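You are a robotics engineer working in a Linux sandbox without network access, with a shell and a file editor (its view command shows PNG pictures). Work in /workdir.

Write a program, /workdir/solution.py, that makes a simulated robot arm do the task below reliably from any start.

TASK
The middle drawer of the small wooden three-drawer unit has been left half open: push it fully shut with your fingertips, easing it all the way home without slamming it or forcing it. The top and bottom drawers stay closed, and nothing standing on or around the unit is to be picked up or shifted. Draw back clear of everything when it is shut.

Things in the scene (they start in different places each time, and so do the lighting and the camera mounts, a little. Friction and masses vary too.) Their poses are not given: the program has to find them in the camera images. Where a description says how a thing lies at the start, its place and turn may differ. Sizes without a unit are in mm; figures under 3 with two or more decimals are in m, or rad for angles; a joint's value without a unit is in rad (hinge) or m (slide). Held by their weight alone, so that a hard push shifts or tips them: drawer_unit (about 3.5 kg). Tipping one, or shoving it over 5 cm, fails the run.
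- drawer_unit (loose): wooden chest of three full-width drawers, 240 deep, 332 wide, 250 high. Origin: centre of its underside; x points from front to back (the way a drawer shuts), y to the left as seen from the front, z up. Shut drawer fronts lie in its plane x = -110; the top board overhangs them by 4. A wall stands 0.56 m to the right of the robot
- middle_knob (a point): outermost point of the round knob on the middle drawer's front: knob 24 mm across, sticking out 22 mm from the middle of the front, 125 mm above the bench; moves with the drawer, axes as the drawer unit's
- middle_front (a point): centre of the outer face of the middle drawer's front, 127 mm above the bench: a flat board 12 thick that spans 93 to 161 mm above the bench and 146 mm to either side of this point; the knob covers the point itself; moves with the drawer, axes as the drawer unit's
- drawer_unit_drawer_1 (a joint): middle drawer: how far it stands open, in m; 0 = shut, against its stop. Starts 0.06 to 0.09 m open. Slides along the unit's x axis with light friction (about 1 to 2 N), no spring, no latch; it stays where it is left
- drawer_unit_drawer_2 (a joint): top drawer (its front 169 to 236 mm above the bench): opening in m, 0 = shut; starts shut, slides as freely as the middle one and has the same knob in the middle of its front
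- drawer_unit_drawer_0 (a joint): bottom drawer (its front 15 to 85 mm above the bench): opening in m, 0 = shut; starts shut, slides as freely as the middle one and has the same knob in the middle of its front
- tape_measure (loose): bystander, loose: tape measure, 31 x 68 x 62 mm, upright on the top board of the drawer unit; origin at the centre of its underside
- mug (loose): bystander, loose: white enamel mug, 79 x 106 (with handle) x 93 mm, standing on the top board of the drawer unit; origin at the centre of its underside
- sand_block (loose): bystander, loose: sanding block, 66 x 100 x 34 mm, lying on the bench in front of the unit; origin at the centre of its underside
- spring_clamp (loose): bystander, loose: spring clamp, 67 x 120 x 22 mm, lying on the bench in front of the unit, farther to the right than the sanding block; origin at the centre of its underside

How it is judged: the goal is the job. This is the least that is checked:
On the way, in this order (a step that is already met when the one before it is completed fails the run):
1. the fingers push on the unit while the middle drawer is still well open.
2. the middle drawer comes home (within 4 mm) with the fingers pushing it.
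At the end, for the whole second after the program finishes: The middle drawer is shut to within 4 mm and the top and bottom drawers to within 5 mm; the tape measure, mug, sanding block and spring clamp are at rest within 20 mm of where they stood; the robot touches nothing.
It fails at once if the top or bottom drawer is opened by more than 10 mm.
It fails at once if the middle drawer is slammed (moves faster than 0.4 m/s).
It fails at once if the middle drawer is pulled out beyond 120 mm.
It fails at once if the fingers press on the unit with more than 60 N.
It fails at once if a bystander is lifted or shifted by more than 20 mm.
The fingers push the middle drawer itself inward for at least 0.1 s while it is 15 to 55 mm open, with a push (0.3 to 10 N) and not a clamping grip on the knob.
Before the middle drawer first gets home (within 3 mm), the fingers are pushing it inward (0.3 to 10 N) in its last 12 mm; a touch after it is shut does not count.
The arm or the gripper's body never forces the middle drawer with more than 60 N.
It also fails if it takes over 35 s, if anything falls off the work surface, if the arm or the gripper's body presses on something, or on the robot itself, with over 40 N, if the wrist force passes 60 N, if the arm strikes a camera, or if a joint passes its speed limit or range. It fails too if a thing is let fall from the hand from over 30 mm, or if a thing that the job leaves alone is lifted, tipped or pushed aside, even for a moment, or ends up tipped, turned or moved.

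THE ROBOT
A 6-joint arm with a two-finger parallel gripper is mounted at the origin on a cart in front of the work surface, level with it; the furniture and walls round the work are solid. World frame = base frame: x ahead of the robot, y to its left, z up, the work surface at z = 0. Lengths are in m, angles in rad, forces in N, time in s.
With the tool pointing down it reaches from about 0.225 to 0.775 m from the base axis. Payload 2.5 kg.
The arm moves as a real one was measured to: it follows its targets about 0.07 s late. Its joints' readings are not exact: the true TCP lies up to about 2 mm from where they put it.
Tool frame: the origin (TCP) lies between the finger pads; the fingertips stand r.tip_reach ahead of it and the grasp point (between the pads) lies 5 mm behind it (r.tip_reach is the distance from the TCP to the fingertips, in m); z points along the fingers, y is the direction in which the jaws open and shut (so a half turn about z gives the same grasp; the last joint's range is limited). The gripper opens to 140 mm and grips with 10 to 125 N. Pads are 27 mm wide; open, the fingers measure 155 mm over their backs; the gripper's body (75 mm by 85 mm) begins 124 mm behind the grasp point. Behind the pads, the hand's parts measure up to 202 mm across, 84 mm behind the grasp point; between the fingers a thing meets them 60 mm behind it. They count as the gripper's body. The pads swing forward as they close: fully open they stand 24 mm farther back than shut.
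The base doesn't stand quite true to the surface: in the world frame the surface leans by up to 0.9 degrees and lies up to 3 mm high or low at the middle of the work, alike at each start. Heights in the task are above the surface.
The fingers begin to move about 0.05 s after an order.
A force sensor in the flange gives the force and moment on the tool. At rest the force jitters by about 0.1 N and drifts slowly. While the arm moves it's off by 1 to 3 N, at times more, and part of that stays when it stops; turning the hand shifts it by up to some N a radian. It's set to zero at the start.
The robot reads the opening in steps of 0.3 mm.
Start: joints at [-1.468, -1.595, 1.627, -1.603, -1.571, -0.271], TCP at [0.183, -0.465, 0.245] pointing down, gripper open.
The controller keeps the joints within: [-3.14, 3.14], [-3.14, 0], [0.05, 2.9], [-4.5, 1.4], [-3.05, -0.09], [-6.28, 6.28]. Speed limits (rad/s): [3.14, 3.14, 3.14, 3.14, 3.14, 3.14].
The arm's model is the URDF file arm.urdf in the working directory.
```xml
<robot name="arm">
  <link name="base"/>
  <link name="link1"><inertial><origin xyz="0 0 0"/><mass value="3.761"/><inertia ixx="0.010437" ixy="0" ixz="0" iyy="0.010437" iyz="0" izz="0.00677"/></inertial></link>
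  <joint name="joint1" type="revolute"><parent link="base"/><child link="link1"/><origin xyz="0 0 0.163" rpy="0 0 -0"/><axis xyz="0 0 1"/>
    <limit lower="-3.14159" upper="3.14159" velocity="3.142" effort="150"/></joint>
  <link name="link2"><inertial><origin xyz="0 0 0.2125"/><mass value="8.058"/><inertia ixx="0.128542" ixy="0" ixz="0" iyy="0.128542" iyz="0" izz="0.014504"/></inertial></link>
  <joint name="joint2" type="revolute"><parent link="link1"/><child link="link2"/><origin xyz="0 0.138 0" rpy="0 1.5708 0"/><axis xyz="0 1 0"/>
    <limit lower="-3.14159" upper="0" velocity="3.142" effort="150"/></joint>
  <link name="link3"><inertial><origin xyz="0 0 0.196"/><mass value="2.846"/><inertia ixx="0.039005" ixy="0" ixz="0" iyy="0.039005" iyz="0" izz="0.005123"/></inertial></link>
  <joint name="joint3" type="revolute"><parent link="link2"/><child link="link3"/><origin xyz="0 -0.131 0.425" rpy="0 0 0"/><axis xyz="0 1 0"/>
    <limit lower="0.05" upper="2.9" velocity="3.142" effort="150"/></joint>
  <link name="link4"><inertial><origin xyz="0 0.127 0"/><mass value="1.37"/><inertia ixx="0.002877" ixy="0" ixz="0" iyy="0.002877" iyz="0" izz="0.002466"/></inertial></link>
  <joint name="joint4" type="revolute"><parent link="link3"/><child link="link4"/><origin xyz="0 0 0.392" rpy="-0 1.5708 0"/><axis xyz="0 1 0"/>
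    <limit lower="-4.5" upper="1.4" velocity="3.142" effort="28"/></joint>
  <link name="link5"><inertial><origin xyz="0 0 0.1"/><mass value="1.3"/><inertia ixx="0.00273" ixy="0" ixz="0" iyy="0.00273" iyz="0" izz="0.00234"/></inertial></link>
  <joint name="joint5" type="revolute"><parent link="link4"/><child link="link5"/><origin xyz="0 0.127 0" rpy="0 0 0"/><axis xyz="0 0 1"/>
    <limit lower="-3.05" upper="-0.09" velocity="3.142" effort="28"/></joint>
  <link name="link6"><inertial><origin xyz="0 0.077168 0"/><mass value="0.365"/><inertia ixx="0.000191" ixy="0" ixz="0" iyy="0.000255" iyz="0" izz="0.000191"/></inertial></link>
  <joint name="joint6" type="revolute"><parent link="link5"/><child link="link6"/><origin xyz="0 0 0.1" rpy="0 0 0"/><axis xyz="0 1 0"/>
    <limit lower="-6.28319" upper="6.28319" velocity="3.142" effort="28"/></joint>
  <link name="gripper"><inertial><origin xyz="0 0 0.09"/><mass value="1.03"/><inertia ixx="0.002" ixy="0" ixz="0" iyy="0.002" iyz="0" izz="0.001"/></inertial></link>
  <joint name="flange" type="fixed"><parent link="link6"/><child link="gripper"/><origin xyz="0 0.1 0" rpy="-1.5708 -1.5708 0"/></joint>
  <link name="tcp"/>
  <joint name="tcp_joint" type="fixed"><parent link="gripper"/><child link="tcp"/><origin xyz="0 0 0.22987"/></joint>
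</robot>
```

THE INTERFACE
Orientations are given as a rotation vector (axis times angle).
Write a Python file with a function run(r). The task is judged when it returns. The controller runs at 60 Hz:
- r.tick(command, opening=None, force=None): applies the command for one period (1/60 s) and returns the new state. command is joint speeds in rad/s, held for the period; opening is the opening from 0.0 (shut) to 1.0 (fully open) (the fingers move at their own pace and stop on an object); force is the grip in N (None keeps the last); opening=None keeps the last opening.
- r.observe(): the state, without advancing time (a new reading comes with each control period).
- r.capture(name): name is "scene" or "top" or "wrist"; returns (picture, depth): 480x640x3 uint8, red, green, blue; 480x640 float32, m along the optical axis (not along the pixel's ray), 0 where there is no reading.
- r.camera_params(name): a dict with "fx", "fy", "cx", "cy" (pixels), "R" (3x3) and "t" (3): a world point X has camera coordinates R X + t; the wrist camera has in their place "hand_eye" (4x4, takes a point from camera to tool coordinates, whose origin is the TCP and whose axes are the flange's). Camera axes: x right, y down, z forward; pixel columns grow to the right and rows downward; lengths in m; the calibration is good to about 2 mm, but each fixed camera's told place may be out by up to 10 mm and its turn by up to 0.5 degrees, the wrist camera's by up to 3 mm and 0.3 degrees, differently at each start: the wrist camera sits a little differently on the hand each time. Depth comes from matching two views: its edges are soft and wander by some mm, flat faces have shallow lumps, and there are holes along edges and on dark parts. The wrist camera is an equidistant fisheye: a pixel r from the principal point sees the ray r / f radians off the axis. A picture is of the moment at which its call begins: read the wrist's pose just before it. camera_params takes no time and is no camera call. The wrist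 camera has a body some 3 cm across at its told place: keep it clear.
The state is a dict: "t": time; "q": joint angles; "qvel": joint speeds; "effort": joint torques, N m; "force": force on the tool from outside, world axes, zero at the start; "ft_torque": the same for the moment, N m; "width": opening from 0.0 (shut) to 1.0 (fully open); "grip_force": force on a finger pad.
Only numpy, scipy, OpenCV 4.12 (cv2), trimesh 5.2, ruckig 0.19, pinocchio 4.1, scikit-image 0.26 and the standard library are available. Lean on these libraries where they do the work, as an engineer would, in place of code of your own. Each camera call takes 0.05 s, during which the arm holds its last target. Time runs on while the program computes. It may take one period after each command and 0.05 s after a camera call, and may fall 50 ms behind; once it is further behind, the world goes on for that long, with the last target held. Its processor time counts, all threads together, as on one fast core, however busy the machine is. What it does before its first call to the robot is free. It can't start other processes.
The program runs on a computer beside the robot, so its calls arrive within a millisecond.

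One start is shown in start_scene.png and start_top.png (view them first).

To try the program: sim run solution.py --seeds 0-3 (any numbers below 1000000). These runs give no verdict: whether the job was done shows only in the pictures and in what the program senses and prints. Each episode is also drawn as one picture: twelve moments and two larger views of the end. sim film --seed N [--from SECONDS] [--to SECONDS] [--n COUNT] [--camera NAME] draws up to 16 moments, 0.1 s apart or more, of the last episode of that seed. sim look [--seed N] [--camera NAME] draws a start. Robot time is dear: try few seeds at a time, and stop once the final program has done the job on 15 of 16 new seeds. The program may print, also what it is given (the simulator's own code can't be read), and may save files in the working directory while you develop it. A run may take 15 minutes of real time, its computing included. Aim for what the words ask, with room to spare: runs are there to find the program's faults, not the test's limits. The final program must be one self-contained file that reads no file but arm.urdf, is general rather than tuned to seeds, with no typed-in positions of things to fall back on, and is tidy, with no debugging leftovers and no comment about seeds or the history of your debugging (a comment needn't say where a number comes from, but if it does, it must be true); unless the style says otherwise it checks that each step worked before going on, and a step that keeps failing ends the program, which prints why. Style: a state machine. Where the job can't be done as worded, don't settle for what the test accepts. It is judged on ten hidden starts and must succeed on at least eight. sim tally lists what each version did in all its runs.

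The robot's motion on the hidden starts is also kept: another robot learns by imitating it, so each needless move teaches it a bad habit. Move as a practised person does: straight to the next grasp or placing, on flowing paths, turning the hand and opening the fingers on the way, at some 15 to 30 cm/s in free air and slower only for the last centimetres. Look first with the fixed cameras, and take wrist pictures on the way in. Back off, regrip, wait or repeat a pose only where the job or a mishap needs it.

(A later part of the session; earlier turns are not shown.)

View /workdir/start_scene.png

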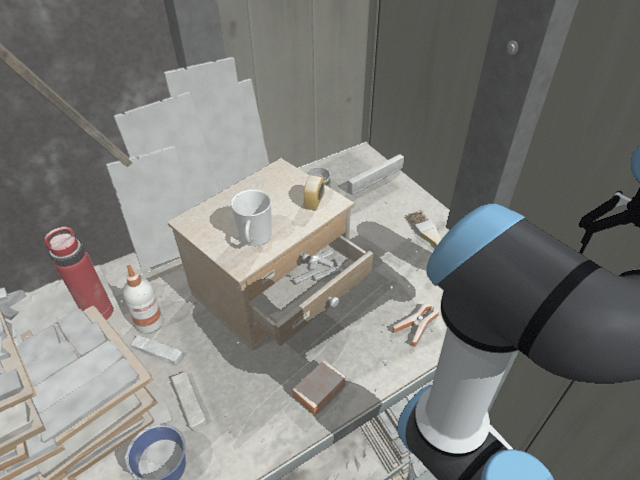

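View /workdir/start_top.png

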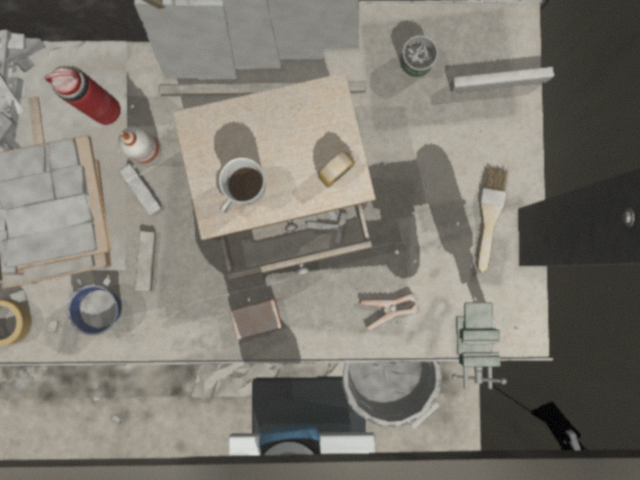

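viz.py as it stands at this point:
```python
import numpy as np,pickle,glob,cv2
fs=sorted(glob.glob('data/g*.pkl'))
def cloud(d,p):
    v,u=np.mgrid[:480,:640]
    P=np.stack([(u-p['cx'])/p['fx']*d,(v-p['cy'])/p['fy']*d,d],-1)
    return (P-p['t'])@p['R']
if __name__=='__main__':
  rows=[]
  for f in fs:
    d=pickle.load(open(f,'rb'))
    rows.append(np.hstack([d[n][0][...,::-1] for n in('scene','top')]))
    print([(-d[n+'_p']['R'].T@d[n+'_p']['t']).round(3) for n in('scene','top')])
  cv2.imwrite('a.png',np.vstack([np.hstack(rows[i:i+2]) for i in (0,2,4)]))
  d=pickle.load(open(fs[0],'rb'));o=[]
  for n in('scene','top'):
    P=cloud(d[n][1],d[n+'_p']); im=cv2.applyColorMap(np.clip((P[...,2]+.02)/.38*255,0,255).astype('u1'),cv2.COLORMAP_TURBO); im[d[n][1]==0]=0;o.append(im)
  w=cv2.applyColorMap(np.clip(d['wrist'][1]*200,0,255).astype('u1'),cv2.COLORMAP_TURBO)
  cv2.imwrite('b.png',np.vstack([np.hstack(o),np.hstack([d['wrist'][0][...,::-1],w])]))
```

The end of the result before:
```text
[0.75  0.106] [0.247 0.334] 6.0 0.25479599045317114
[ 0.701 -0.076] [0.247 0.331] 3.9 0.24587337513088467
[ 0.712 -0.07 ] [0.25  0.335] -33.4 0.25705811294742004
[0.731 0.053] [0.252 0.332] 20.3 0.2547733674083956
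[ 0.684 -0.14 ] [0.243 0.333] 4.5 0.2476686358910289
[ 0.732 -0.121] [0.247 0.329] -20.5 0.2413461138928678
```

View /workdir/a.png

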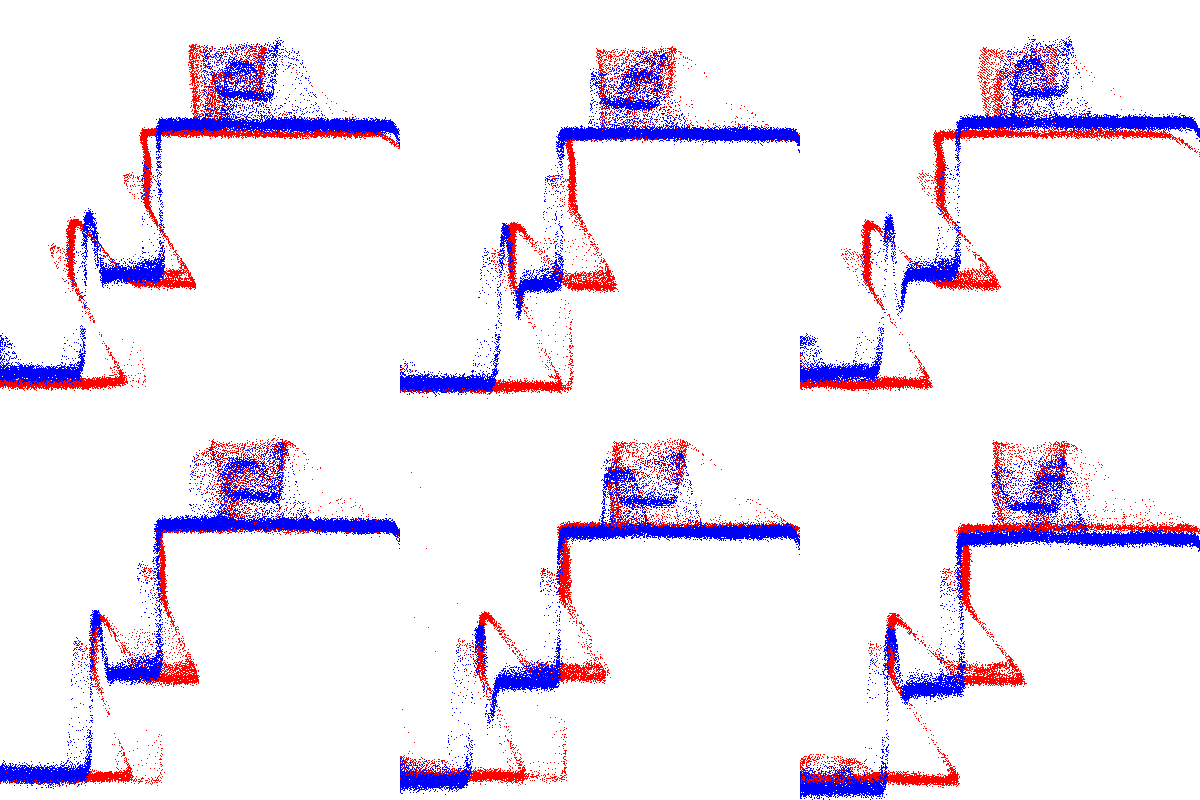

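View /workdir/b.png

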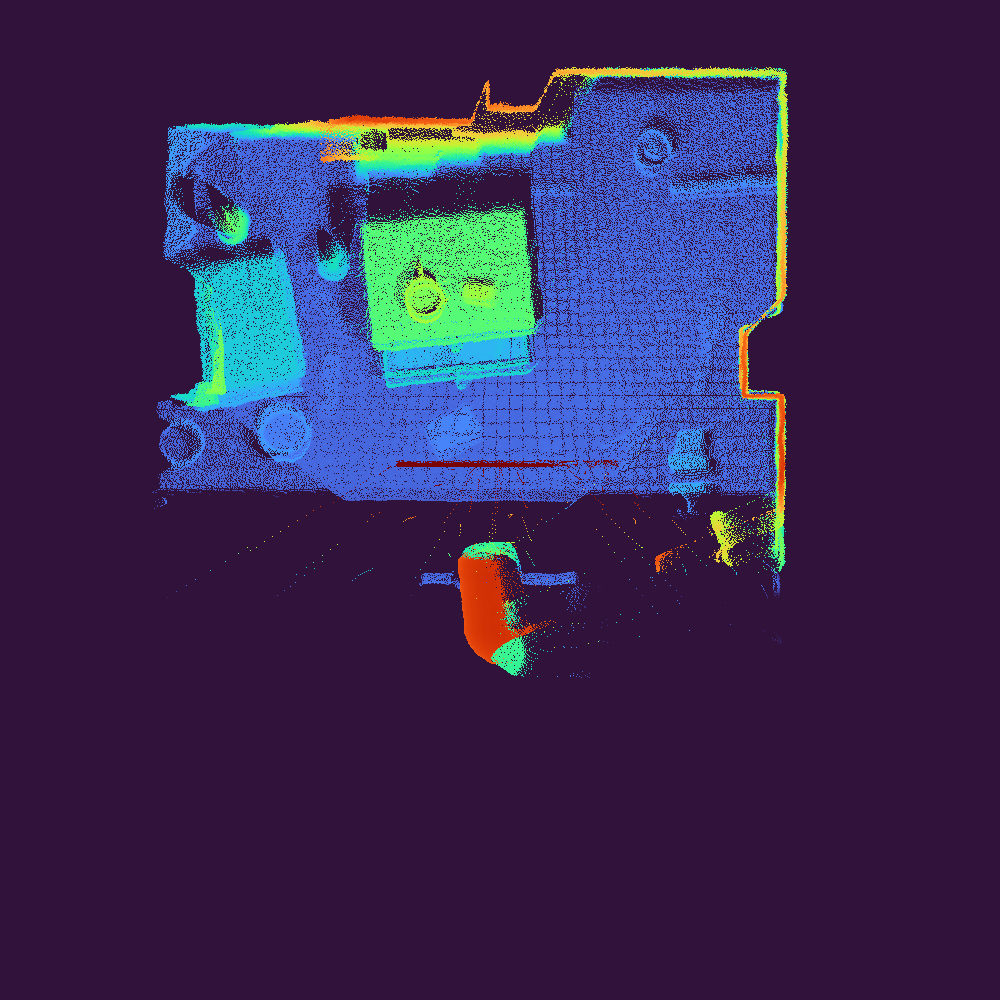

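```bash
cd /workdir; cat > solution.py <<'E'
"""Push the half-open middle drawer of the three-drawer unit shut with the fingertips.

States: LOCATE -> APPROACH -> PUSH -> SEAT -> WITHDRAW -> VERIFY -> DONE (or FAILED).

The top camera finds the unit roughly. A wrist picture on the way in fixes the plane of
its front. The shut fingers push on the flat of the drawer front beside the knob, slow to
a creep for the last millimetres and stop when the wrist feels the drawer's stop.

"Front frame": origin on the bench under the middle of the shut drawer fronts,
x the way the drawer shuts, y to the left, z up.
"""
from collections import deque
from dataclasses import dataclass

import cv2
import numpy as np
import pinocchio as pin
from ruckig import InputParameter, OutputParameter, Result, Ruckig
from scipy.interpolate import BPoly
from scipy.optimize import least_squares
from scipy.spatial.transform import Rotation

DT = 1 / 60

# The unit (m).
UNIT_HEIGHT = 0.250
BOARD_SIZE = np.array([0.240, 0.332])
BOARD_OVERHANG = 0.004
FRONT_THICKNESS = 0.012
MIDDLE_FRONT_Z = (0.093, 0.161)
TOP_FRONT_Z = (0.169, 0.236)
FLAT_OF_FRONT_Y = (0.025, 0.125)    # distance from the centre line: clear of knob and ends
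MAX_OPENING = 0.120

# The hand.
PAD_HALF_WIDTH = 0.0135
TILT = np.radians(42)               # from straight down; keeps the hand off the top knob and board
PUSH_Y, PUSH_Z = -0.060, 0.125      # where the fingertips meet the front

# The motion (m, m/s).
RUN_IN = 0.035                      # straight run before the drawer front
LOOK_DISTANCE = 0.060               # wrist picture this far along the path before the run-in
CURVE_HANDLE = 0.10
CREEP_ZONE = 0.007
OVERTRAVEL = 0.010
TRAVEL_SPEED, LOOK_SPEED, TOUCH_SPEED, PUSH_SPEED, CREEP_SPEED = 0.28, 0.12, 0.04, 0.07, 0.006
MAX_ACCEL, MAX_JERK = 0.6, 5.0
MAX_JOINT_SPEED = 2.5
WITHDRAW_BY = np.array([-0.10, 0.0, 0.04])

# Forces (N) and checks.
SEATED_FORCE = 3.0                  # rise over the sliding force that marks the stop
BLOCKED_FORCE = 9.0
BUMP_FORCE = 15.0
SHUT_WITHIN = 0.0025
MAX_TRIES = 3


class StepFailed(Exception):
    """A step did not work; the message says why."""


# ------------------------------------------------------------------------- perception

@dataclass
class Unit:
    """The front frame in the world, and how far the middle drawer stands open."""
    origin: np.ndarray
    yaw: float
    opening: float

    @property
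    def axes(self):
        return Rotation.from_euler("z", self.yaw).as_matrix()

    def to_world(self, points):
        return np.asarray(points) @ self.axes.T + self.origin

    def to_local(self, points):
        return (points - self.origin) @ self.axes


def pixel_grid(params, step):
    rows, cols = np.mgrid[0:480:step, 0:640:step]
    return (cols - params["cx"]) / params["fx"], (rows - params["cy"]) / params["fy"]


def pinhole_cloud(depth, params):
    """World point of every pixel of a fixed camera; NaN where there is no reading."""
    x, y = pixel_grid(params, 1)
    depth = np.where(depth > 0, depth, np.nan)
    return (np.dstack([x * depth, y * depth, depth]) - params["t"]) @ params["R"]


def fisheye_cloud(depth, params, tcp, step=2):
    """World points seen by the wrist camera with the tool at pose tcp."""
    x, y = pixel_grid(params, step)
    depth = depth[::step, ::step]
    seen = depth > 0
    x, y, depth = x[seen], y[seen], depth[seen]
    angle = np.maximum(np.hypot(x, y), 1e-9)
    spread = depth * np.tan(angle) / angle
    pose = tcp.homogeneous @ params["hand_eye"]
    return np.column_stack([x * spread, y * spread, depth]) @ pose[:3, :3].T + pose[:3, 3]


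def between(values, low, high):
    return (values > low) & (values < high)


def on_front(local, heights, margin):
    """Mask of the front-frame points level with the flat of a drawer front."""
    return (between(np.abs(local[:, 1]), *FLAT_OF_FRONT_Y)
            & between(local[:, 2], heights[0] + margin, heights[1] - margin))


def densest(values, half_width, least, what):
    """Median of the fullest window of values."""
    values = np.sort(values)
    counts = np.searchsorted(values, values + 2 * half_width) - np.arange(len(values))
    if len(values) == 0 or counts.max() < least:
        raise StepFailed(f"cannot see {what}")
    first = counts.argmax()
    return float(np.median(values[first:first + counts[first]]))


def find_unit(cloud):
    """Find the unit from above: its top board, then the upper edge of the open drawer's front."""
    level = (np.abs(cloud[..., 2] - UNIT_HEIGHT) < 0.022).astype(np.uint8)
    level = cv2.morphologyEx(level, cv2.MORPH_CLOSE, np.ones((3, 3), np.uint8))
    level = cv2.morphologyEx(level, cv2.MORPH_OPEN, np.ones((9, 9), np.uint8))
    _, labels, stats, _ = cv2.connectedComponentsWithStats(level)
    seen = np.isfinite(cloud[..., 2])
    for label in 1 + np.argsort(-stats[1:, cv2.CC_STAT_AREA]):
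        board = cloud[(labels == label) & seen]
        centre, size, degrees = cv2.minAreaRect(board[:, :2].astype(np.float32))
        if np.abs(np.sort(size) - BOARD_SIZE).max() < 0.03:
            break
    else:
        raise StepFailed("cannot see the unit's top board")

    yaw = np.radians(degrees if size[0] < size[1] else degrees + 90)
    if np.dot([np.cos(yaw), np.sin(yaw)], centre) < 0:    # the drawers face the robot
        yaw += np.pi
    unit = Unit(np.array([*centre, 0.0]), yaw, 0.0)
    unit.origin = unit.to_world([BOARD_OVERHANG - min(size) / 2, 0, 0])

    local = unit.to_local(cloud[seen])
    local[:, 2] -= np.median(board[:, 2]) - UNIT_HEIGHT
    edge = (on_front(local, (MIDDLE_FRONT_Z[1] - 0.025, MIDDLE_FRONT_Z[1] + 0.012), 0)
            & between(local[:, 0], -MAX_OPENING, -0.02))
    half = FRONT_THICKNESS / 2
    unit.opening = half - densest(local[edge, 0], half, 60, "the open drawer")
    return unit


def measure_fronts(cloud, unit):
    """Refine the unit from a close view: the top front marks the plane the middle one shuts to."""
    local = unit.to_local(cloud)
    face = local[on_front(local, TOP_FRONT_Z, 0.014) & between(local[:, 0], -0.04, 0.04)]
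    depth = densest(face[:, 0], 0.004, 100, "the top drawer's front")
    face = face[np.abs(face[:, 0] - depth) < 0.010]
    face = face[::1 + len(face) // 1000]
    depth, slope = least_squares(lambda p: p[0] + p[1] * face[:, 1] - face[:, 0], [depth, 0.0],
                                 loss="soft_l1", f_scale=0.001).x
    if abs(slope) > 0.1:
        raise StepFailed("the wrist and top cameras disagree on the unit's turn")
    unit = Unit(unit.to_world([depth, 0, 0]), unit.yaw - np.arctan(slope), 0.0)

    local = unit.to_local(cloud)
    face = on_front(local, MIDDLE_FRONT_Z, 0.018) & between(local[:, 0], -MAX_OPENING, 0.01)
    unit.opening = -densest(local[face, 0], 0.003, 100, "the middle drawer's front")
    return unit


# ----------------------------------------------------------------------------- motion

def smoothstep(u):
    u = np.clip(u, 0.0, 1.0)
    return u * u * (3 - 2 * u)


def push_rotation(unit):
    """Fingers forward and down, jaws level, wrist camera on the upper side."""
    return unit.axes @ Rotation.from_euler("y", np.pi - TILT).as_matrix() @ np.diag([-1.0, -1.0, 1.0])


def push_point(unit, x):
    return unit.to_world([x, PUSH_Y, PUSH_Z])


class Path:
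    """A Bezier curve of the fingertips, by arc length, along which the hand turns smoothly."""

    def __init__(self, points, rotation_from, rotation_to, turn_share=1.0):
        self.points = BPoly(np.array(points)[:, None, :], [0, 1])(np.linspace(0, 1, 400))
        steps = np.linalg.norm(np.diff(self.points, axis=0), axis=1)
        self.arc = np.concatenate([[0.0], np.cumsum(steps)])
        self.length = self.arc[-1]
        self.rotation_from = rotation_from
        self.turn = pin.log3(rotation_to @ rotation_from.T)
        self.turn_length = turn_share * self.length

    def __call__(self, s):
        point = np.array([np.interp(s, self.arc, axis) for axis in self.points.T])
        return point, pin.exp3(self.turn * smoothstep(s / self.turn_length)) @ self.rotation_from


class Pace:
    """Jerk-limited progress along a path; the speed carries over from one leg to the next."""

    def __init__(self):
        self.planner, self.now, self.next = Ruckig(1, DT), InputParameter(1), OutputParameter(1)
        self.now.max_acceleration, self.now.max_jerk = [MAX_ACCEL], [MAX_JERK]
        self.restart(0.0)

    def restart(self, position, speed=0.0):
        self.now.current_position, self.now.current_velocity = [position], [speed]
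        self.now.current_acceleration = [0.0]

    def shift(self, distance):
        self.now.current_position = [self.position + distance]

    @property
    def position(self):
        return self.now.current_position[0]

    def leg(self, goal, speed, end_speed=0.0):
        """Yield the position for each period until the goal is reached."""
        self.now.target_position, self.now.target_velocity = [goal], [end_speed]
        self.now.max_velocity = [speed]
        result = Result.Working
        while result == Result.Working and self.position < goal:
            result = self.planner.update(self.now, self.next)
            self.next.pass_to_input(self.now)
            yield self.position


class Arm:
    """Cartesian control of the pushing point: the upper edge of the shut fingertips."""

    def __init__(self, r):
        self.model = pin.buildModelFromUrdf("arm.urdf")
        self.data = self.model.createData()
        self.frame = self.model.getFrameId("tcp")
        self.r = r
        self.tip = np.array([PAD_HALF_WIDTH, 0.0, r.tip_reach])
        self.state = r.observe()
        self.target = np.array(self.state["q"])
        self.forces = deque([np.array(self.state["force"])], maxlen=30)

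    def tcp(self, q):
        pin.framesForwardKinematics(self.model, self.data, q)
        return self.data.oMf[self.frame].copy()

    def tip_pose(self, q):
        tcp = self.tcp(q)
        return tcp.act(self.tip), tcp.rotation

    def force(self, periods=3):
        return np.mean(list(self.forces)[-periods:], axis=0)

    def command(self, speeds):
        self.state = self.r.tick(speeds, opening=0.0)
        self.target = self.target + speeds * DT
        self.forces.append(np.array(self.state["force"]))

    def step(self, point, rotation):
        """Send the fingertips to this pose in one period."""
        goal = pin.SE3(rotation, point - rotation @ self.tip)
        q = self.target
        for _ in range(3):
            error = pin.log6(self.tcp(q).actInv(goal)).vector
            jacobian = pin.computeFrameJacobian(self.model, self.data, q, self.frame, pin.LOCAL)
            q = q + np.linalg.solve(jacobian.T @ jacobian + 1e-6 * np.eye(6), jacobian.T @ error)
        speeds = (q - self.target) / DT
        self.command(speeds / max(1.0, np.abs(speeds).max() / MAX_JOINT_SPEED))

    def hold(self, seconds):
        for _ in range(round(seconds / DT)):
            self.command(np.zeros(6))

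    def wrist_cloud(self):
        tcp = self.tcp(np.array(self.r.observe()["q"]))
        _, depth = self.r.capture("wrist")
        return fisheye_cloud(depth, self.r.camera_params("wrist"), tcp)


def approach_path(unit, point, rotation):
    """Sweep from the given pose into the line of the push, ending RUN_IN short of the drawer."""
    end = push_point(unit, -unit.opening - RUN_IN)
    distance = np.linalg.norm(end - point)
    handle = end - unit.axes[:, 0] * min(CURVE_HANDLE, distance / 3)
    lead = point + (handle - point) * [0.5, 0.5, 0.0]
    return Path([point, lead, handle, end], rotation, push_rotation(unit), turn_share=0.95)


# ---------------------------------------------------------------------- state machine

class DrawerCloser:
    """Each state is a method that returns the next state, or None when the job is done."""

    def __init__(self, r):
        self.r = r
        self.arm = Arm(r)
        self.pace = Pace()
        self.unit = None
        self.pushes = 0
        self.free_force = np.zeros(3)

    def run(self):
        state = self.locate
        try:
            while state:
                state = state()
        except StepFailed as why:
            self.arm.hold(0.2)
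            print(f"FAILED in {state.__name__}: {why}")

    def look(self, measure):
        """Take a measurement, with a fresh picture if one does not serve."""
        for _ in range(MAX_TRIES - 1):
            try:
                return measure()
            except StepFailed:
                pass
        return measure()

    def look_from_wrist(self):
        return self.look(lambda: measure_fronts(self.arm.wrist_cloud(), self.unit))

    def move_freely(self, point, rotation):
        self.arm.step(point, rotation)
        if np.linalg.norm(self.arm.force() - self.arm.forces[0]) > BUMP_FORCE:
            raise StepFailed("the hand met something in free air")

    def resistance(self, reference):
        """Force against the push, over and above the reference reading."""
        return (reference - self.arm.force()) @ self.unit.axes[:, 0]

    def push_step(self, x):
        self.arm.step(push_point(self.unit, x), push_rotation(self.unit))

    def locate(self):
        params = self.r.camera_params("top")
        self.unit = self.look(lambda: find_unit(pinhole_cloud(self.r.capture("top")[1], params)))
        return self.approach

    def approach(self):
        """Swing in while the fingers shut; blend in the wrist camera's correction on the way."""
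        path = approach_path(self.unit, *self.arm.tip_pose(self.arm.target))
        self.pace.restart(0.0)
        for s in self.pace.leg(path.length - LOOK_DISTANCE, TRAVEL_SPEED, LOOK_SPEED):
            self.move_freely(*path(s))

        self.unit = self.look_from_wrist()
        end, end_rotation = path(path.length)
        shift = push_point(self.unit, -self.unit.opening - RUN_IN) - end
        turn = pin.log3(push_rotation(self.unit) @ end_rotation.T)
        start = self.pace.position
        for s in self.pace.leg(path.length, LOOK_SPEED, PUSH_SPEED):
            point, rotation = path(s)
            share = smoothstep((s - start) / (path.length - start))
            self.move_freely(point + share * shift, pin.exp3(share * turn) @ rotation)

        if self.arm.state["width"] > 0.05:
            raise StepFailed("the fingers did not shut")
        self.pace.now.current_position = [-self.unit.opening - RUN_IN]
        return self.push

    def push(self):
        """Meet the drawer front gently and slide it to just short of home."""
        self.pushes += 1
        free_force = self.arm.force(10)
        legs = [(-CREEP_ZONE, PUSH_SPEED, CREEP_SPEED)]
        if self.unit.opening > 4 * CREEP_ZONE:
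            legs.insert(0, (-self.unit.opening - 0.003, PUSH_SPEED, TOUCH_SPEED))
        for leg in legs:
            for x in self.pace.leg(*leg):
                self.push_step(x)
                if self.resistance(free_force) > BLOCKED_FORCE:
                    print("The drawer resists before it is home.")
                    return self.withdraw
        self.free_force = free_force
        return self.seat

    def seat(self):
        """Creep on until the force rises at the drawer's stop."""
        sliding_force = self.arm.force(12)
        for x in self.pace.leg(OVERTRAVEL, CREEP_SPEED):
            self.push_step(x)
            if self.resistance(sliding_force) > SEATED_FORCE:
                break
        return self.withdraw

    def withdraw(self):
        """Leave the front squarely, then rise clear."""
        point, rotation = self.arm.tip_pose(self.arm.target)
        away = self.unit.axes @ WITHDRAW_BY
        path = Path([point, point + away * [0.5, 0.5, 0.0], point + away], rotation, rotation)
        self.pace.restart(0.0)
        for s in self.pace.leg(path.length, TRAVEL_SPEED):
            self.arm.step(*path(s))
        return self.verify

    def verify(self):
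        """Check that the middle front is flush with the top one; if not, push again."""
        self.unit = self.look_from_wrist()
        if self.unit.opening < SHUT_WITHIN:
            print(f"Drawer shut: its front stands {1000 * self.unit.opening:.1f} mm from flush.")
            return None
        if self.pushes >= MAX_TRIES:
            raise StepFailed(f"the drawer is still {1000 * self.unit.opening:.0f} mm open "
                             f"after {self.pushes} pushes")
        return self.return_to_front

    def return_to_front(self):
        path = approach_path(self.unit, *self.arm.tip_pose(self.arm.target))
        self.pace.restart(0.0)
        for s in self.pace.leg(path.length, LOOK_SPEED, TOUCH_SPEED):
            self.move_freely(*path(s))
        self.pace.now.current_position = [-self.unit.opening - RUN_IN]
        return self.push


def run(r):
    DrawerCloser(r).run()
E
cat > off.py <<'E'
from viz import *
import solution as S, pinocchio as pin, time, itertools
for f in fs:
    d=pickle.load(open(f,'rb'))
    for k in('top','top2'):
        t=time.time();u=S.find_unit(S.pinhole_cloud(d[k][1],d['top_p']));print(u,round(time.time()-t,3))
P=cloud(d['top'][1],d['top_p']);m=(P[...,0]>.25)&(P[...,0]<.46)&(P[...,1]<-.3)&(P[...,1]>-.45)&(d['top'][1]>0);print('vise',np.percentile(P[m][:,2],[90,99]))
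class R:
    tip_reach=.014
    def __init__(s): s.q=d['s']['q'].copy();s.Q=[s.q.copy()]
    def observe(s): return dict(q=s.q.copy(),force=np.zeros(3),width=0)
    def tick(s,v,opening=None): s.q=s.q+v/60;s.Q.append(s.q.copy());return s.observe()
print(S.Arm(R()).tcp(d['s']['q']))
np.set_printoptions(precision=2,suppress=True,linewidth=200)
for cx,cy,yaw in itertools.product((.67,.76),(-.16,0,.14),(-36,0,36)):
    r=R();c=S.DrawerCloser(r);u=S.Unit(np.array([cx,cy,0]),np.radians(yaw),.09);u.origin=u.to_world([-.12,0,0]);c.unit=u
    c.look_from_wrist=lambda:u
    c.approach();n=len(r.Q);c.push();c.seat();c.withdraw()
    Q=np.array(r.Q);a=c.arm;ymin=9;rw=9;clr=9;vise=9;ycam=9
    for i,q in enumerate(Q):
        T=a.tcp(q);J=[a.data.oMi[j] for j in range(1,7)]
        pts=[J[3].translation,J[4].translation,J[5].translation]
        ymin=min(ymin,*[p[1] for p in pts]);rw=min(rw,np.hypot(*pts[2][:2]))
        ycam=min(ycam,T.act(np.array([.082,.019,-.21]))[1])
        tip=T.act(a.tip);l=u.to_local(tip)
        if i<n: clr=min(clr,np.linalg.norm(np.maximum(0,[-.112-l[0],abs(l[1])-.15,l[2]-.161])),np.linalg.norm(np.maximum(0,[-.004-l[0],abs(l[1])-.166,l[2]-.25])))
        if tip[1]<-.3 and .25<tip[0]<.48: vise=min(vise,tip[2])
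    print(cx,cy,yaw,'T %.1f %.1f'%(n/60,len(Q)/60),'v',abs(np.diff(Q,axis=0)).max(0)*60,'lo',Q.min(0),'hi',Q.max(0),'y %.3f cam %.3f rw %.2f clr %.3f vise %.2f'%(ymin,ycam,rw,clr,vise))
E
python3 off.py
```

```text
Unit(origin=array([0.63079556, 0.0931019 , 0.        ]), yaw=np.float64(0.10700444772932513), opening=0.07699595214486331) 0.026
Unit(origin=array([0.62892255, 0.09414959, 0.        ]), yaw=np.float64(0.10214848140956667), opening=0.07463722128607966) 0.017
Unit(origin=array([ 0.58220178, -0.08490844,  0.        ]), yaw=np.float64(0.07053253982447402), opening=0.06143143517700638) 0.019
Unit(origin=array([ 0.58240618, -0.08346461,  0.        ]), yaw=np.float64(0.07425005471249403), opening=0.061702035651615146) 0.021
Unit(origin=array([ 0.61092348, -0.00284994,  0.        ]), yaw=np.float64(5.699723264229187), opening=0.0753345102233013) 0.017
Unit(origin=array([ 0.61095624, -0.00382021,  0.        ]), yaw=np.float64(5.708557768513306), opening=0.07600402771604889) 0.017
Unit(origin=array([0.61590403, 0.01029143, 0.        ]), yaw=np.float64(0.3579226919466288), opening=0.06773678879494952) 0.015
Unit(origin=array([0.61671   , 0.01017605, 0.        ]), yaw=np.float64(0.3504056201642575), opening=0.06801742669558426) 0.016
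Unit(origin=array([ 0.56605965, -0.15013631,  0.        ]), yaw=np.float64(0.08265135423342047), opening=0.08699001134999987) 0.016
Unit(origin=array([ 0.56585261, -0.14904715,  0.        ]), yaw=np.float64(0.0789352957616216), opening=0.08713939844911087) 0.015
Unit(origin=array([ 0.61984872, -0.07913454,  0.        ]), yaw=np.float64(5.925306657259485), opening=0.07540568325656247) 0.017
Unit(origin=array([ 0.6195115 , -0.07932166,  0.        ]), yaw=np.float64(5.924948062618705), opening=0.07547321577541075) 0.016
vise [0.07443574 0.35701485]
  R =
    0.365156    -0.930946 -7.44933e-06
   -0.930946    -0.365156  1.93679e-06
-4.52321e-06   6.2277e-06           -1
  p =  0.182585 -0.465479  0.245193

0.67 -0.16 -36 T 2.6 8.4 v [2.05 1.15 0.81 1.81 1.14 1.38] lo [-1.47 -2.68  1.63 -3.09 -1.83 -0.36] hi [-0.23 -1.59  2.71 -1.6  -1.34  0.3 ] y -0.465 cam -0.549 rw 0.16 clr 0.013 vise 0.21
0.67 -0.16 0 T 2.1 7.9 v [0.57 0.84 0.99 1.07 0.96 1.83] lo [-1.64 -2.21  1.63 -2.78 -1.57 -1.52] hi [-0.95 -1.59  2.54 -1.6  -0.84 -0.26] y -0.465 cam -0.549 rw 0.26 clr 0.013 vise 0.18
0.67 -0.16 36 T 2.0 7.8 v [0.36 0.68 0.49 0.6  0.98 2.41] lo [-1.47 -1.63  1.63 -2.02 -1.57 -2.01] hi [-1.   -1.25  1.83 -1.6  -0.84 -0.25] y -0.514 cam -0.549 rw 0.48 clr 0.013 vise 0.13
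0.67 0 -36 T 3.1 8.9 v [2.38 1.21 0.67 1.2  1.26 1.68] lo [-1.47 -2.66  1.63 -2.95 -2.19 -0.27] hi [ 0.42 -1.58  2.58 -1.6  -1.43  0.91] y -0.465 cam -0.549 rw 0.16 clr 0.013 vise 9.00
0.67 0 0 T 2.6 8.3 v [1.11 1.19 0.8  2.   0.74 1.8 ] lo [-1.83 -2.84  1.63 -2.97 -1.57 -1.77] hi [-0.61 -1.59  2.71 -1.11 -0.84 -0.26] y -0.465 cam -0.549 rw 0.15 clr 0.013 vise 9.00
0.67 0 36 T 2.4 8.1 v [0.45 0.46 0.62 0.78 0.8  1.95] lo [-1.47 -1.82  1.63 -2.29 -1.57 -1.91] hi [-0.82 -1.45  2.11 -1.6  -0.84 -0.25] y -0.465 cam -0.549 rw 0.40 clr 0.013 vise 0.17
0.67 0.14 -36 T 3.6 9.3 v [2.35 1.   0.6  0.86 1.09 1.79] lo [-1.47 -2.61  1.63 -2.71 -2.29 -0.27] hi [ 0.75 -1.45  2.46 -1.6  -1.47  1.31] y -0.465 cam -0.549 rw 0.17 clr 0.013 vise 9.00
0.67 0.14 0 T 3.0 8.8 v [2.5  2.5  1.18 2.5  0.96 2.5 ] lo [-2.03 -3.07  1.63 -3.09 -1.57 -1.66] hi [-0.17 -1.59  2.76 -0.85 -0.92 -0.13] y -0.465 cam -0.549 rw 0.13 clr 0.013 vise 9.00
0.67 0.14 36 T 2.7 8.4 v [0.57 0.55 0.6  0.93 0.65 1.57] lo [-1.47 -2.03  1.63 -2.56 -1.57 -1.78] hi [-0.58 -1.53  2.35 -1.6  -0.84 -0.25] y -0.465 cam -0.549 rw 0.33 clr 0.013 vise 0.20
0.76 -0.16 -36 T 2.8 8.6 v [1.25 0.98 0.72 1.34 0.69 0.69] lo [-1.47 -2.31  1.63 -3.07 -1.88 -0.27] hi [-0.16 -1.41  2.58 -1.6  -1.46  0.36] y -0.465 cam -0.549 rw 0.23 clr 0.013 vise 0.21
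0.76 -0.16 0 T 2.3 8.1 v [0.4  0.66 0.83 0.88 0.77 1.16] lo [-1.47 -2.04  1.63 -2.88 -1.57 -1.13] hi [-0.78 -1.4   2.47 -1.6  -0.9  -0.25] y -0.465 cam -0.549 rw 0.31 clr 0.013 vise 0.18
0.76 -0.16 36 T 2.4 8.1 v [0.33 0.63 0.37 0.53 0.81 1.82] lo [-1.47 -1.59  1.54 -2.08 -1.57 -1.85] hi [-0.89 -1.1   1.77 -1.6  -0.84 -0.24] y -0.517 cam -0.549 rw 0.50 clr 0.013 vise 0.16
0.76 0 -36 T 3.3 9.0 v [1.52 0.98 0.6  0.96 0.8  0.97] lo [-1.47 -2.38  1.63 -2.93 -2.15 -0.27] hi [ 0.32 -1.38  2.5  -1.6  -1.49  0.81] y -0.465 cam -0.549 rw 0.22 clr 0.013 vise 0.22
0.76 0 0 T 2.8 8.5 v [0.85 0.8  0.72 1.46 0.6  0.87] lo [-1.47 -2.41  1.63 -3.03 -1.57 -0.99] hi [-0.47 -1.48  2.65 -1.6  -0.97 -0.25] y -0.465 cam -0.549 rw 0.22 clr 0.013 vise 0.21
0.76 0 36 T 2.6 8.3 v [0.41 0.49 0.48 0.61 0.7  1.52] lo [-1.47 -1.75  1.63 -2.37 -1.57 -1.71] hi [-0.7  -1.26  2.01 -1.6  -0.84 -0.24] y -0.465 cam -0.549 rw 0.43 clr 0.013 vise 0.17
0.76 0.14 -36 T 3.7 9.4 v [1.63 0.87 0.55 0.72 0.77 1.16] lo [-1.47 -2.39  1.63 -2.72 -2.26 -0.27] hi [ 0.62 -1.28  2.4  -1.6  -1.51  1.15] y -0.465 cam -0.549 rw 0.22 clr 0.013 vise 9.00
0.76 0.14 0 T 3.2 8.9 v [1.47 1.29 0.62 2.13 0.6  1.02] lo [-1.47 -2.65  1.63 -3.1  -1.57 -0.78] hi [-0.13 -1.46  2.69 -1.6  -1.08 -0.1 ] y -0.465 cam -0.549 rw 0.17 clr 0.013 vise 0.22
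0.76 0.14 36 T 2.9 8.6 v [0.54 0.48 0.51 0.63 0.6  1.21] lo [-1.47 -1.92  1.63 -2.62 -1.57 -1.53] hi [-0.48 -1.32  2.21 -1.6  -0.84 -0.24] y -0.465 cam -0.549 rw 0.36 clr 0.013 vise 0.20
```

```bash
cd /workdir; python3 - <<'E'
s=open('solution.py').read()
def rep(a,b):
    global s
    assert a in s,a
    s=s.replace(a,b)
rep("np.radians(42) ","np.radians(33) ")
rep("-0.060, 0.125","-0.070, 0.125")
rep("CURVE_HANDLE = 0.10","CURVE_HANDLE = 0.07")
open('solution.py','w').write(s)
E
sed -i 's/itertools.product((.67,.76),(-.16,0,.14),(-36,0,36))/itertools.product((.67,.76),(-.16,0,.14),(-36,-15,0,20,36))/' off.py
python3 off.py | tail -30; for s in 6 7 8 9 10 11 12 13; do sim look --seed $s --camera top; done
```

```text
0.67 -0.16 -36 T 2.6 8.3 v [1.31 0.81 0.74 1.03 0.55 0.88] lo [-1.47 -2.44  1.63 -2.78 -1.72 -0.3 ] hi [-0.35 -1.59  2.58 -1.6  -1.42  0.24] y -0.465 cam -0.549 rw 0.20 clr 0.013 vise 0.21
0.67 -0.16 -15 T 2.2 8.0 v [0.6  0.86 0.85 0.8  0.6  1.  ] lo [-1.47 -2.4   1.63 -2.72 -1.57 -0.97] hi [-0.75 -1.59  2.58 -1.6  -1.1  -0.26] y -0.465 cam -0.549 rw 0.22 clr 0.013 vise 0.20
0.67 -0.16 0 T 2.1 7.8 v [0.48 0.68 0.86 0.75 0.75 1.55] lo [-1.47 -2.07  1.63 -2.56 -1.57 -1.32] hi [-0.88 -1.59  2.41 -1.6  -1.02 -0.26] y -0.465 cam -0.549 rw 0.30 clr 0.013 vise 0.18
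0.67 -0.16 20 T 2.0 7.7 v [0.42 0.37 0.67 0.59 0.82 2.08] lo [-1.47 -1.75  1.63 -2.26 -1.57 -1.65] hi [-0.95 -1.41  2.05 -1.6  -0.99 -0.26] y -0.465 cam -0.549 rw 0.43 clr 0.013 vise 0.12
0.67 -0.16 36 T 2.1 7.8 v [0.35 0.58 0.36 0.49 0.77 2.23] lo [-1.47 -1.61  1.62 -2.   -1.57 -1.88] hi [-0.93 -1.24  1.77 -1.6  -0.99 -0.25] y -0.496 cam -0.549 rw 0.49 clr 0.013 vise 0.13
0.67 0 -36 T 3.1 8.8 v [1.73 0.89 0.62 0.87 0.79 1.23] lo [-1.47 -2.5   1.63 -2.68 -2.01 -0.27] hi [ 0.26 -1.59  2.5  -1.6  -1.47  0.8 ] y -0.465 cam -0.549 rw 0.20 clr 0.013 vise 9.00
0.67 0 -15 T 2.7 8.5 v [1.53 0.9  0.69 1.38 0.5  1.22] lo [-1.47 -2.73  1.63 -2.77 -1.57 -0.81] hi [-0.35 -1.59  2.64 -1.6  -1.17 -0.08] y -0.465 cam -0.549 rw 0.16 clr 0.013 vise 9.00
0.67 0 0 T 2.5 8.3 v [0.68 0.89 0.72 0.91 0.56 1.15] lo [-1.47 -2.5   1.63 -2.68 -1.57 -1.23] hi [-0.56 -1.59  2.58 -1.6  -1.04 -0.26] y -0.465 cam -0.549 rw 0.20 clr 0.013 vise 0.21
0.67 0 20 T 2.4 8.1 v [0.5  0.56 0.66 0.76 0.63 1.56] lo [-1.47 -2.01  1.63 -2.45 -1.57 -1.54] hi [-0.71 -1.59  2.33 -1.6  -1.   -0.26] y -0.465 cam -0.549 rw 0.33 clr 0.013 vise 0.19
0.67 0 36 T 2.3 8.1 v [0.43 0.36 0.51 0.59 0.64 1.78] lo [-1.47 -1.78  1.63 -2.21 -1.57 -1.76] hi [-0.74 -1.43  2.03 -1.6  -0.99 -0.25] y -0.465 cam -0.549 rw 0.42 clr 0.013 vise 0.17
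0.67 0.14 -36 T 3.5 9.2 v [1.82 0.87 0.57 0.67 0.73 1.37] lo [-1.47 -2.48  1.63 -2.52 -2.11 -0.27] hi [ 0.62 -1.52  2.4  -1.6  -1.5   1.19] y -0.465 cam -0.549 rw 0.20 clr 0.013 vise 9.00
0.67 0.14 -15 T 3.2 8.9 v [2.18 1.1  0.6  1.51 0.92 1.56] lo [-1.47 -2.74  1.63 -2.76 -1.83 -0.57] hi [ 0.23 -1.59  2.58 -1.56 -1.3   0.42] y -0.465 cam -0.549 rw 0.15 clr 0.013 vise 9.00
0.67 0.14 0 T 3.0 8.7 v [1.74 0.86 0.62 1.73 0.47 1.45] lo [-1.47 -2.75  1.63 -2.77 -1.57 -1.06] hi [-0.18 -1.59  2.63 -1.47 -1.1  -0.15] y -0.465 cam -0.549 rw 0.16 clr 0.013 vise 9.00
0.67 0.14 20 T 2.8 8.5 v [0.69 0.75 0.6  0.8  0.5  1.2 ] lo [-1.47 -2.28  1.63 -2.62 -1.57 -1.39] hi [-0.41 -1.59  2.49 -1.6  -1.02 -0.26] y -0.465 cam -0.549 rw 0.25 clr 0.013 vise 0.21
0.67 0.14 36 T 2.7 8.4 v [0.54 0.48 0.52 0.67 0.52 1.38] lo [-1.47 -1.96  1.63 -2.4  -1.57 -1.6 ] hi [-0.5  -1.51  2.24 -1.6  -1.   -0.25] y -0.465 cam -0.549 rw 0.35 clr 0.013 vise 0.20
0.76 -0.16 -36 T 2.7 8.5 v [1.01 0.59 0.63 0.97 0.44 0.58] lo [-1.47 -2.17  1.63 -2.77 -1.77 -0.27] hi [-0.25 -1.45  2.44 -1.6  -1.49  0.32] y -0.465 cam -0.549 rw 0.27 clr 0.013 vise 0.21
0.76 -0.16 -15 T 2.5 8.2 v [0.56 0.68 0.72 0.94 0.4  0.56] lo [-1.47 -2.12  1.63 -2.75 -1.57 -0.63] hi [-0.61 -1.46  2.47 -1.6  -1.22 -0.24] y -0.465 cam -0.549 rw 0.28 clr 0.013 vise 0.20
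0.76 -0.16 0 T 2.3 8.0 v [0.34 0.59 0.69 0.7  0.58 1.05] lo [-1.47 -1.93  1.63 -2.61 -1.57 -1.03] hi [-0.74 -1.4   2.31 -1.6  -1.07 -0.24] y -0.465 cam -0.549 rw 0.35 clr 0.013 vise 0.18
0.76 -0.16 20 T 2.2 8.0 v [0.36 0.41 0.47 0.51 0.66 1.52] lo [-1.47 -1.69  1.63 -2.31 -1.57 -1.46] hi [-0.82 -1.24  1.95 -1.6  -1.   -0.24] y -0.465 cam -0.549 rw 0.46 clr 0.013 vise 0.15
0.76 -0.16 36 T 2.4 8.1 v [0.33 0.56 0.35 0.42 0.63 1.7 ] lo [-1.47 -1.59  1.44 -2.01 -1.57 -1.74] hi [-0.82 -1.08  1.71 -1.6  -0.99 -0.24] y -0.499 cam -0.549 rw 0.50 clr 0.013 vise 0.17
0.76 0 -36 T 3.2 8.9 v [1.23 0.77 0.55 0.77 0.54 0.78] lo [-1.47 -2.26  1.63 -2.67 -1.98 -0.27] hi [ 0.2  -1.44  2.4  -1.6  -1.51  0.74] y -0.465 cam -0.549 rw 0.25 clr 0.013 vise 0.22
0.76 0 -15 T 2.9 8.6 v [1.05 0.68 0.61 1.13 0.36 0.61] lo [-1.47 -2.33  1.63 -2.79 -1.57 -0.44] hi [-0.28 -1.51  2.53 -1.6  -1.33 -0.01] y -0.465 cam -0.549 rw 0.23 clr 0.013 vise 0.22
0.76 0 0 T 2.7 8.4 v [0.68 0.7  0.62 0.92 0.43 0.71] lo [-1.47 -2.2   1.63 -2.73 -1.57 -0.84] hi [-0.45 -1.49  2.48 -1.6  -1.14 -0.24] y -0.465 cam -0.549 rw 0.27 clr 0.013 vise 0.21
0.76 0 20 T 2.6 8.3 v [0.44 0.51 0.53 0.54 0.54 1.16] lo [-1.47 -1.89  1.63 -2.5  -1.57 -1.29] hi [-0.59 -1.38  2.21 -1.6  -1.02 -0.24] y -0.465 cam -0.549 rw 0.37 clr 0.013 vise 0.19
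0.76 0 36 T 2.6 8.3 v [0.4  0.42 0.37 0.46 0.55 1.4 ] lo [-1.47 -1.71  1.63 -2.24 -1.57 -1.59] hi [-0.63 -1.24  1.92 -1.6  -0.99 -0.24] y -0.465 cam -0.549 rw 0.45 clr 0.013 vise 0.17
0.76 0.14 -36 T 3.6 9.4 v [1.35 0.76 0.52 0.61 0.54 0.94] lo [-1.47 -2.29  1.63 -2.52 -2.09 -0.27] hi [ 0.51 -1.34  2.33 -1.6  -1.53  1.07] y -0.465 cam -0.549 rw 0.25 clr 0.013 vise 0.22
0.76 0.14 -15 T 3.3 9.1 v [1.25 0.87 0.54 1.02 0.5  0.69] lo [-1.47 -2.41  1.63 -2.76 -1.8  -0.29] hi [ 0.17 -1.46  2.49 -1.6  -1.41  0.37] y -0.465 cam -0.549 rw 0.22 clr 0.013 vise 0.22
0.76 0.14 0 T 3.1 8.8 v [1.04 0.69 0.55 1.19 0.32 0.61] lo [-1.47 -2.37  1.63 -2.79 -1.57 -0.61] hi [-0.14 -1.48  2.52 -1.6  -1.24 -0.12] y -0.465 cam -0.549 rw 0.23 clr 0.013 vise 0.22
0.76 0.14 20 T 2.9 8.7 v [0.65 0.61 0.51 0.82 0.43 0.85] lo [-1.47 -2.08  1.63 -2.64 -1.57 -1.09] hi [-0.34 -1.42  2.36 -1.6  -1.06 -0.24] y -0.465 cam -0.549 rw 0.31 clr 0.013 vise 0.21
0.76 0.14 36 T 2.9 8.6 v [0.51 0.44 0.42 0.48 0.46 1.09] lo [-1.47 -1.86  1.63 -2.42 -1.57 -1.41] hi [-0.42 -1.31  2.1  -1.6  -1.01 -0.24] y -0.465 cam -0.549 rw 0.39 clr 0.013 vise 0.21
picture: /workdir/pics/look_1.png
picture: /workdir/pics/look_2.png
picture: /workdir/pics/look_3.png
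picture: /workdir/pics/look_4.png
picture: /workdir/pics/look_5.png
picture: /workdir/pics/look_6.png
picture: /workdir/pics/look_7.png
picture: /workdir/pics/look_8.png
```

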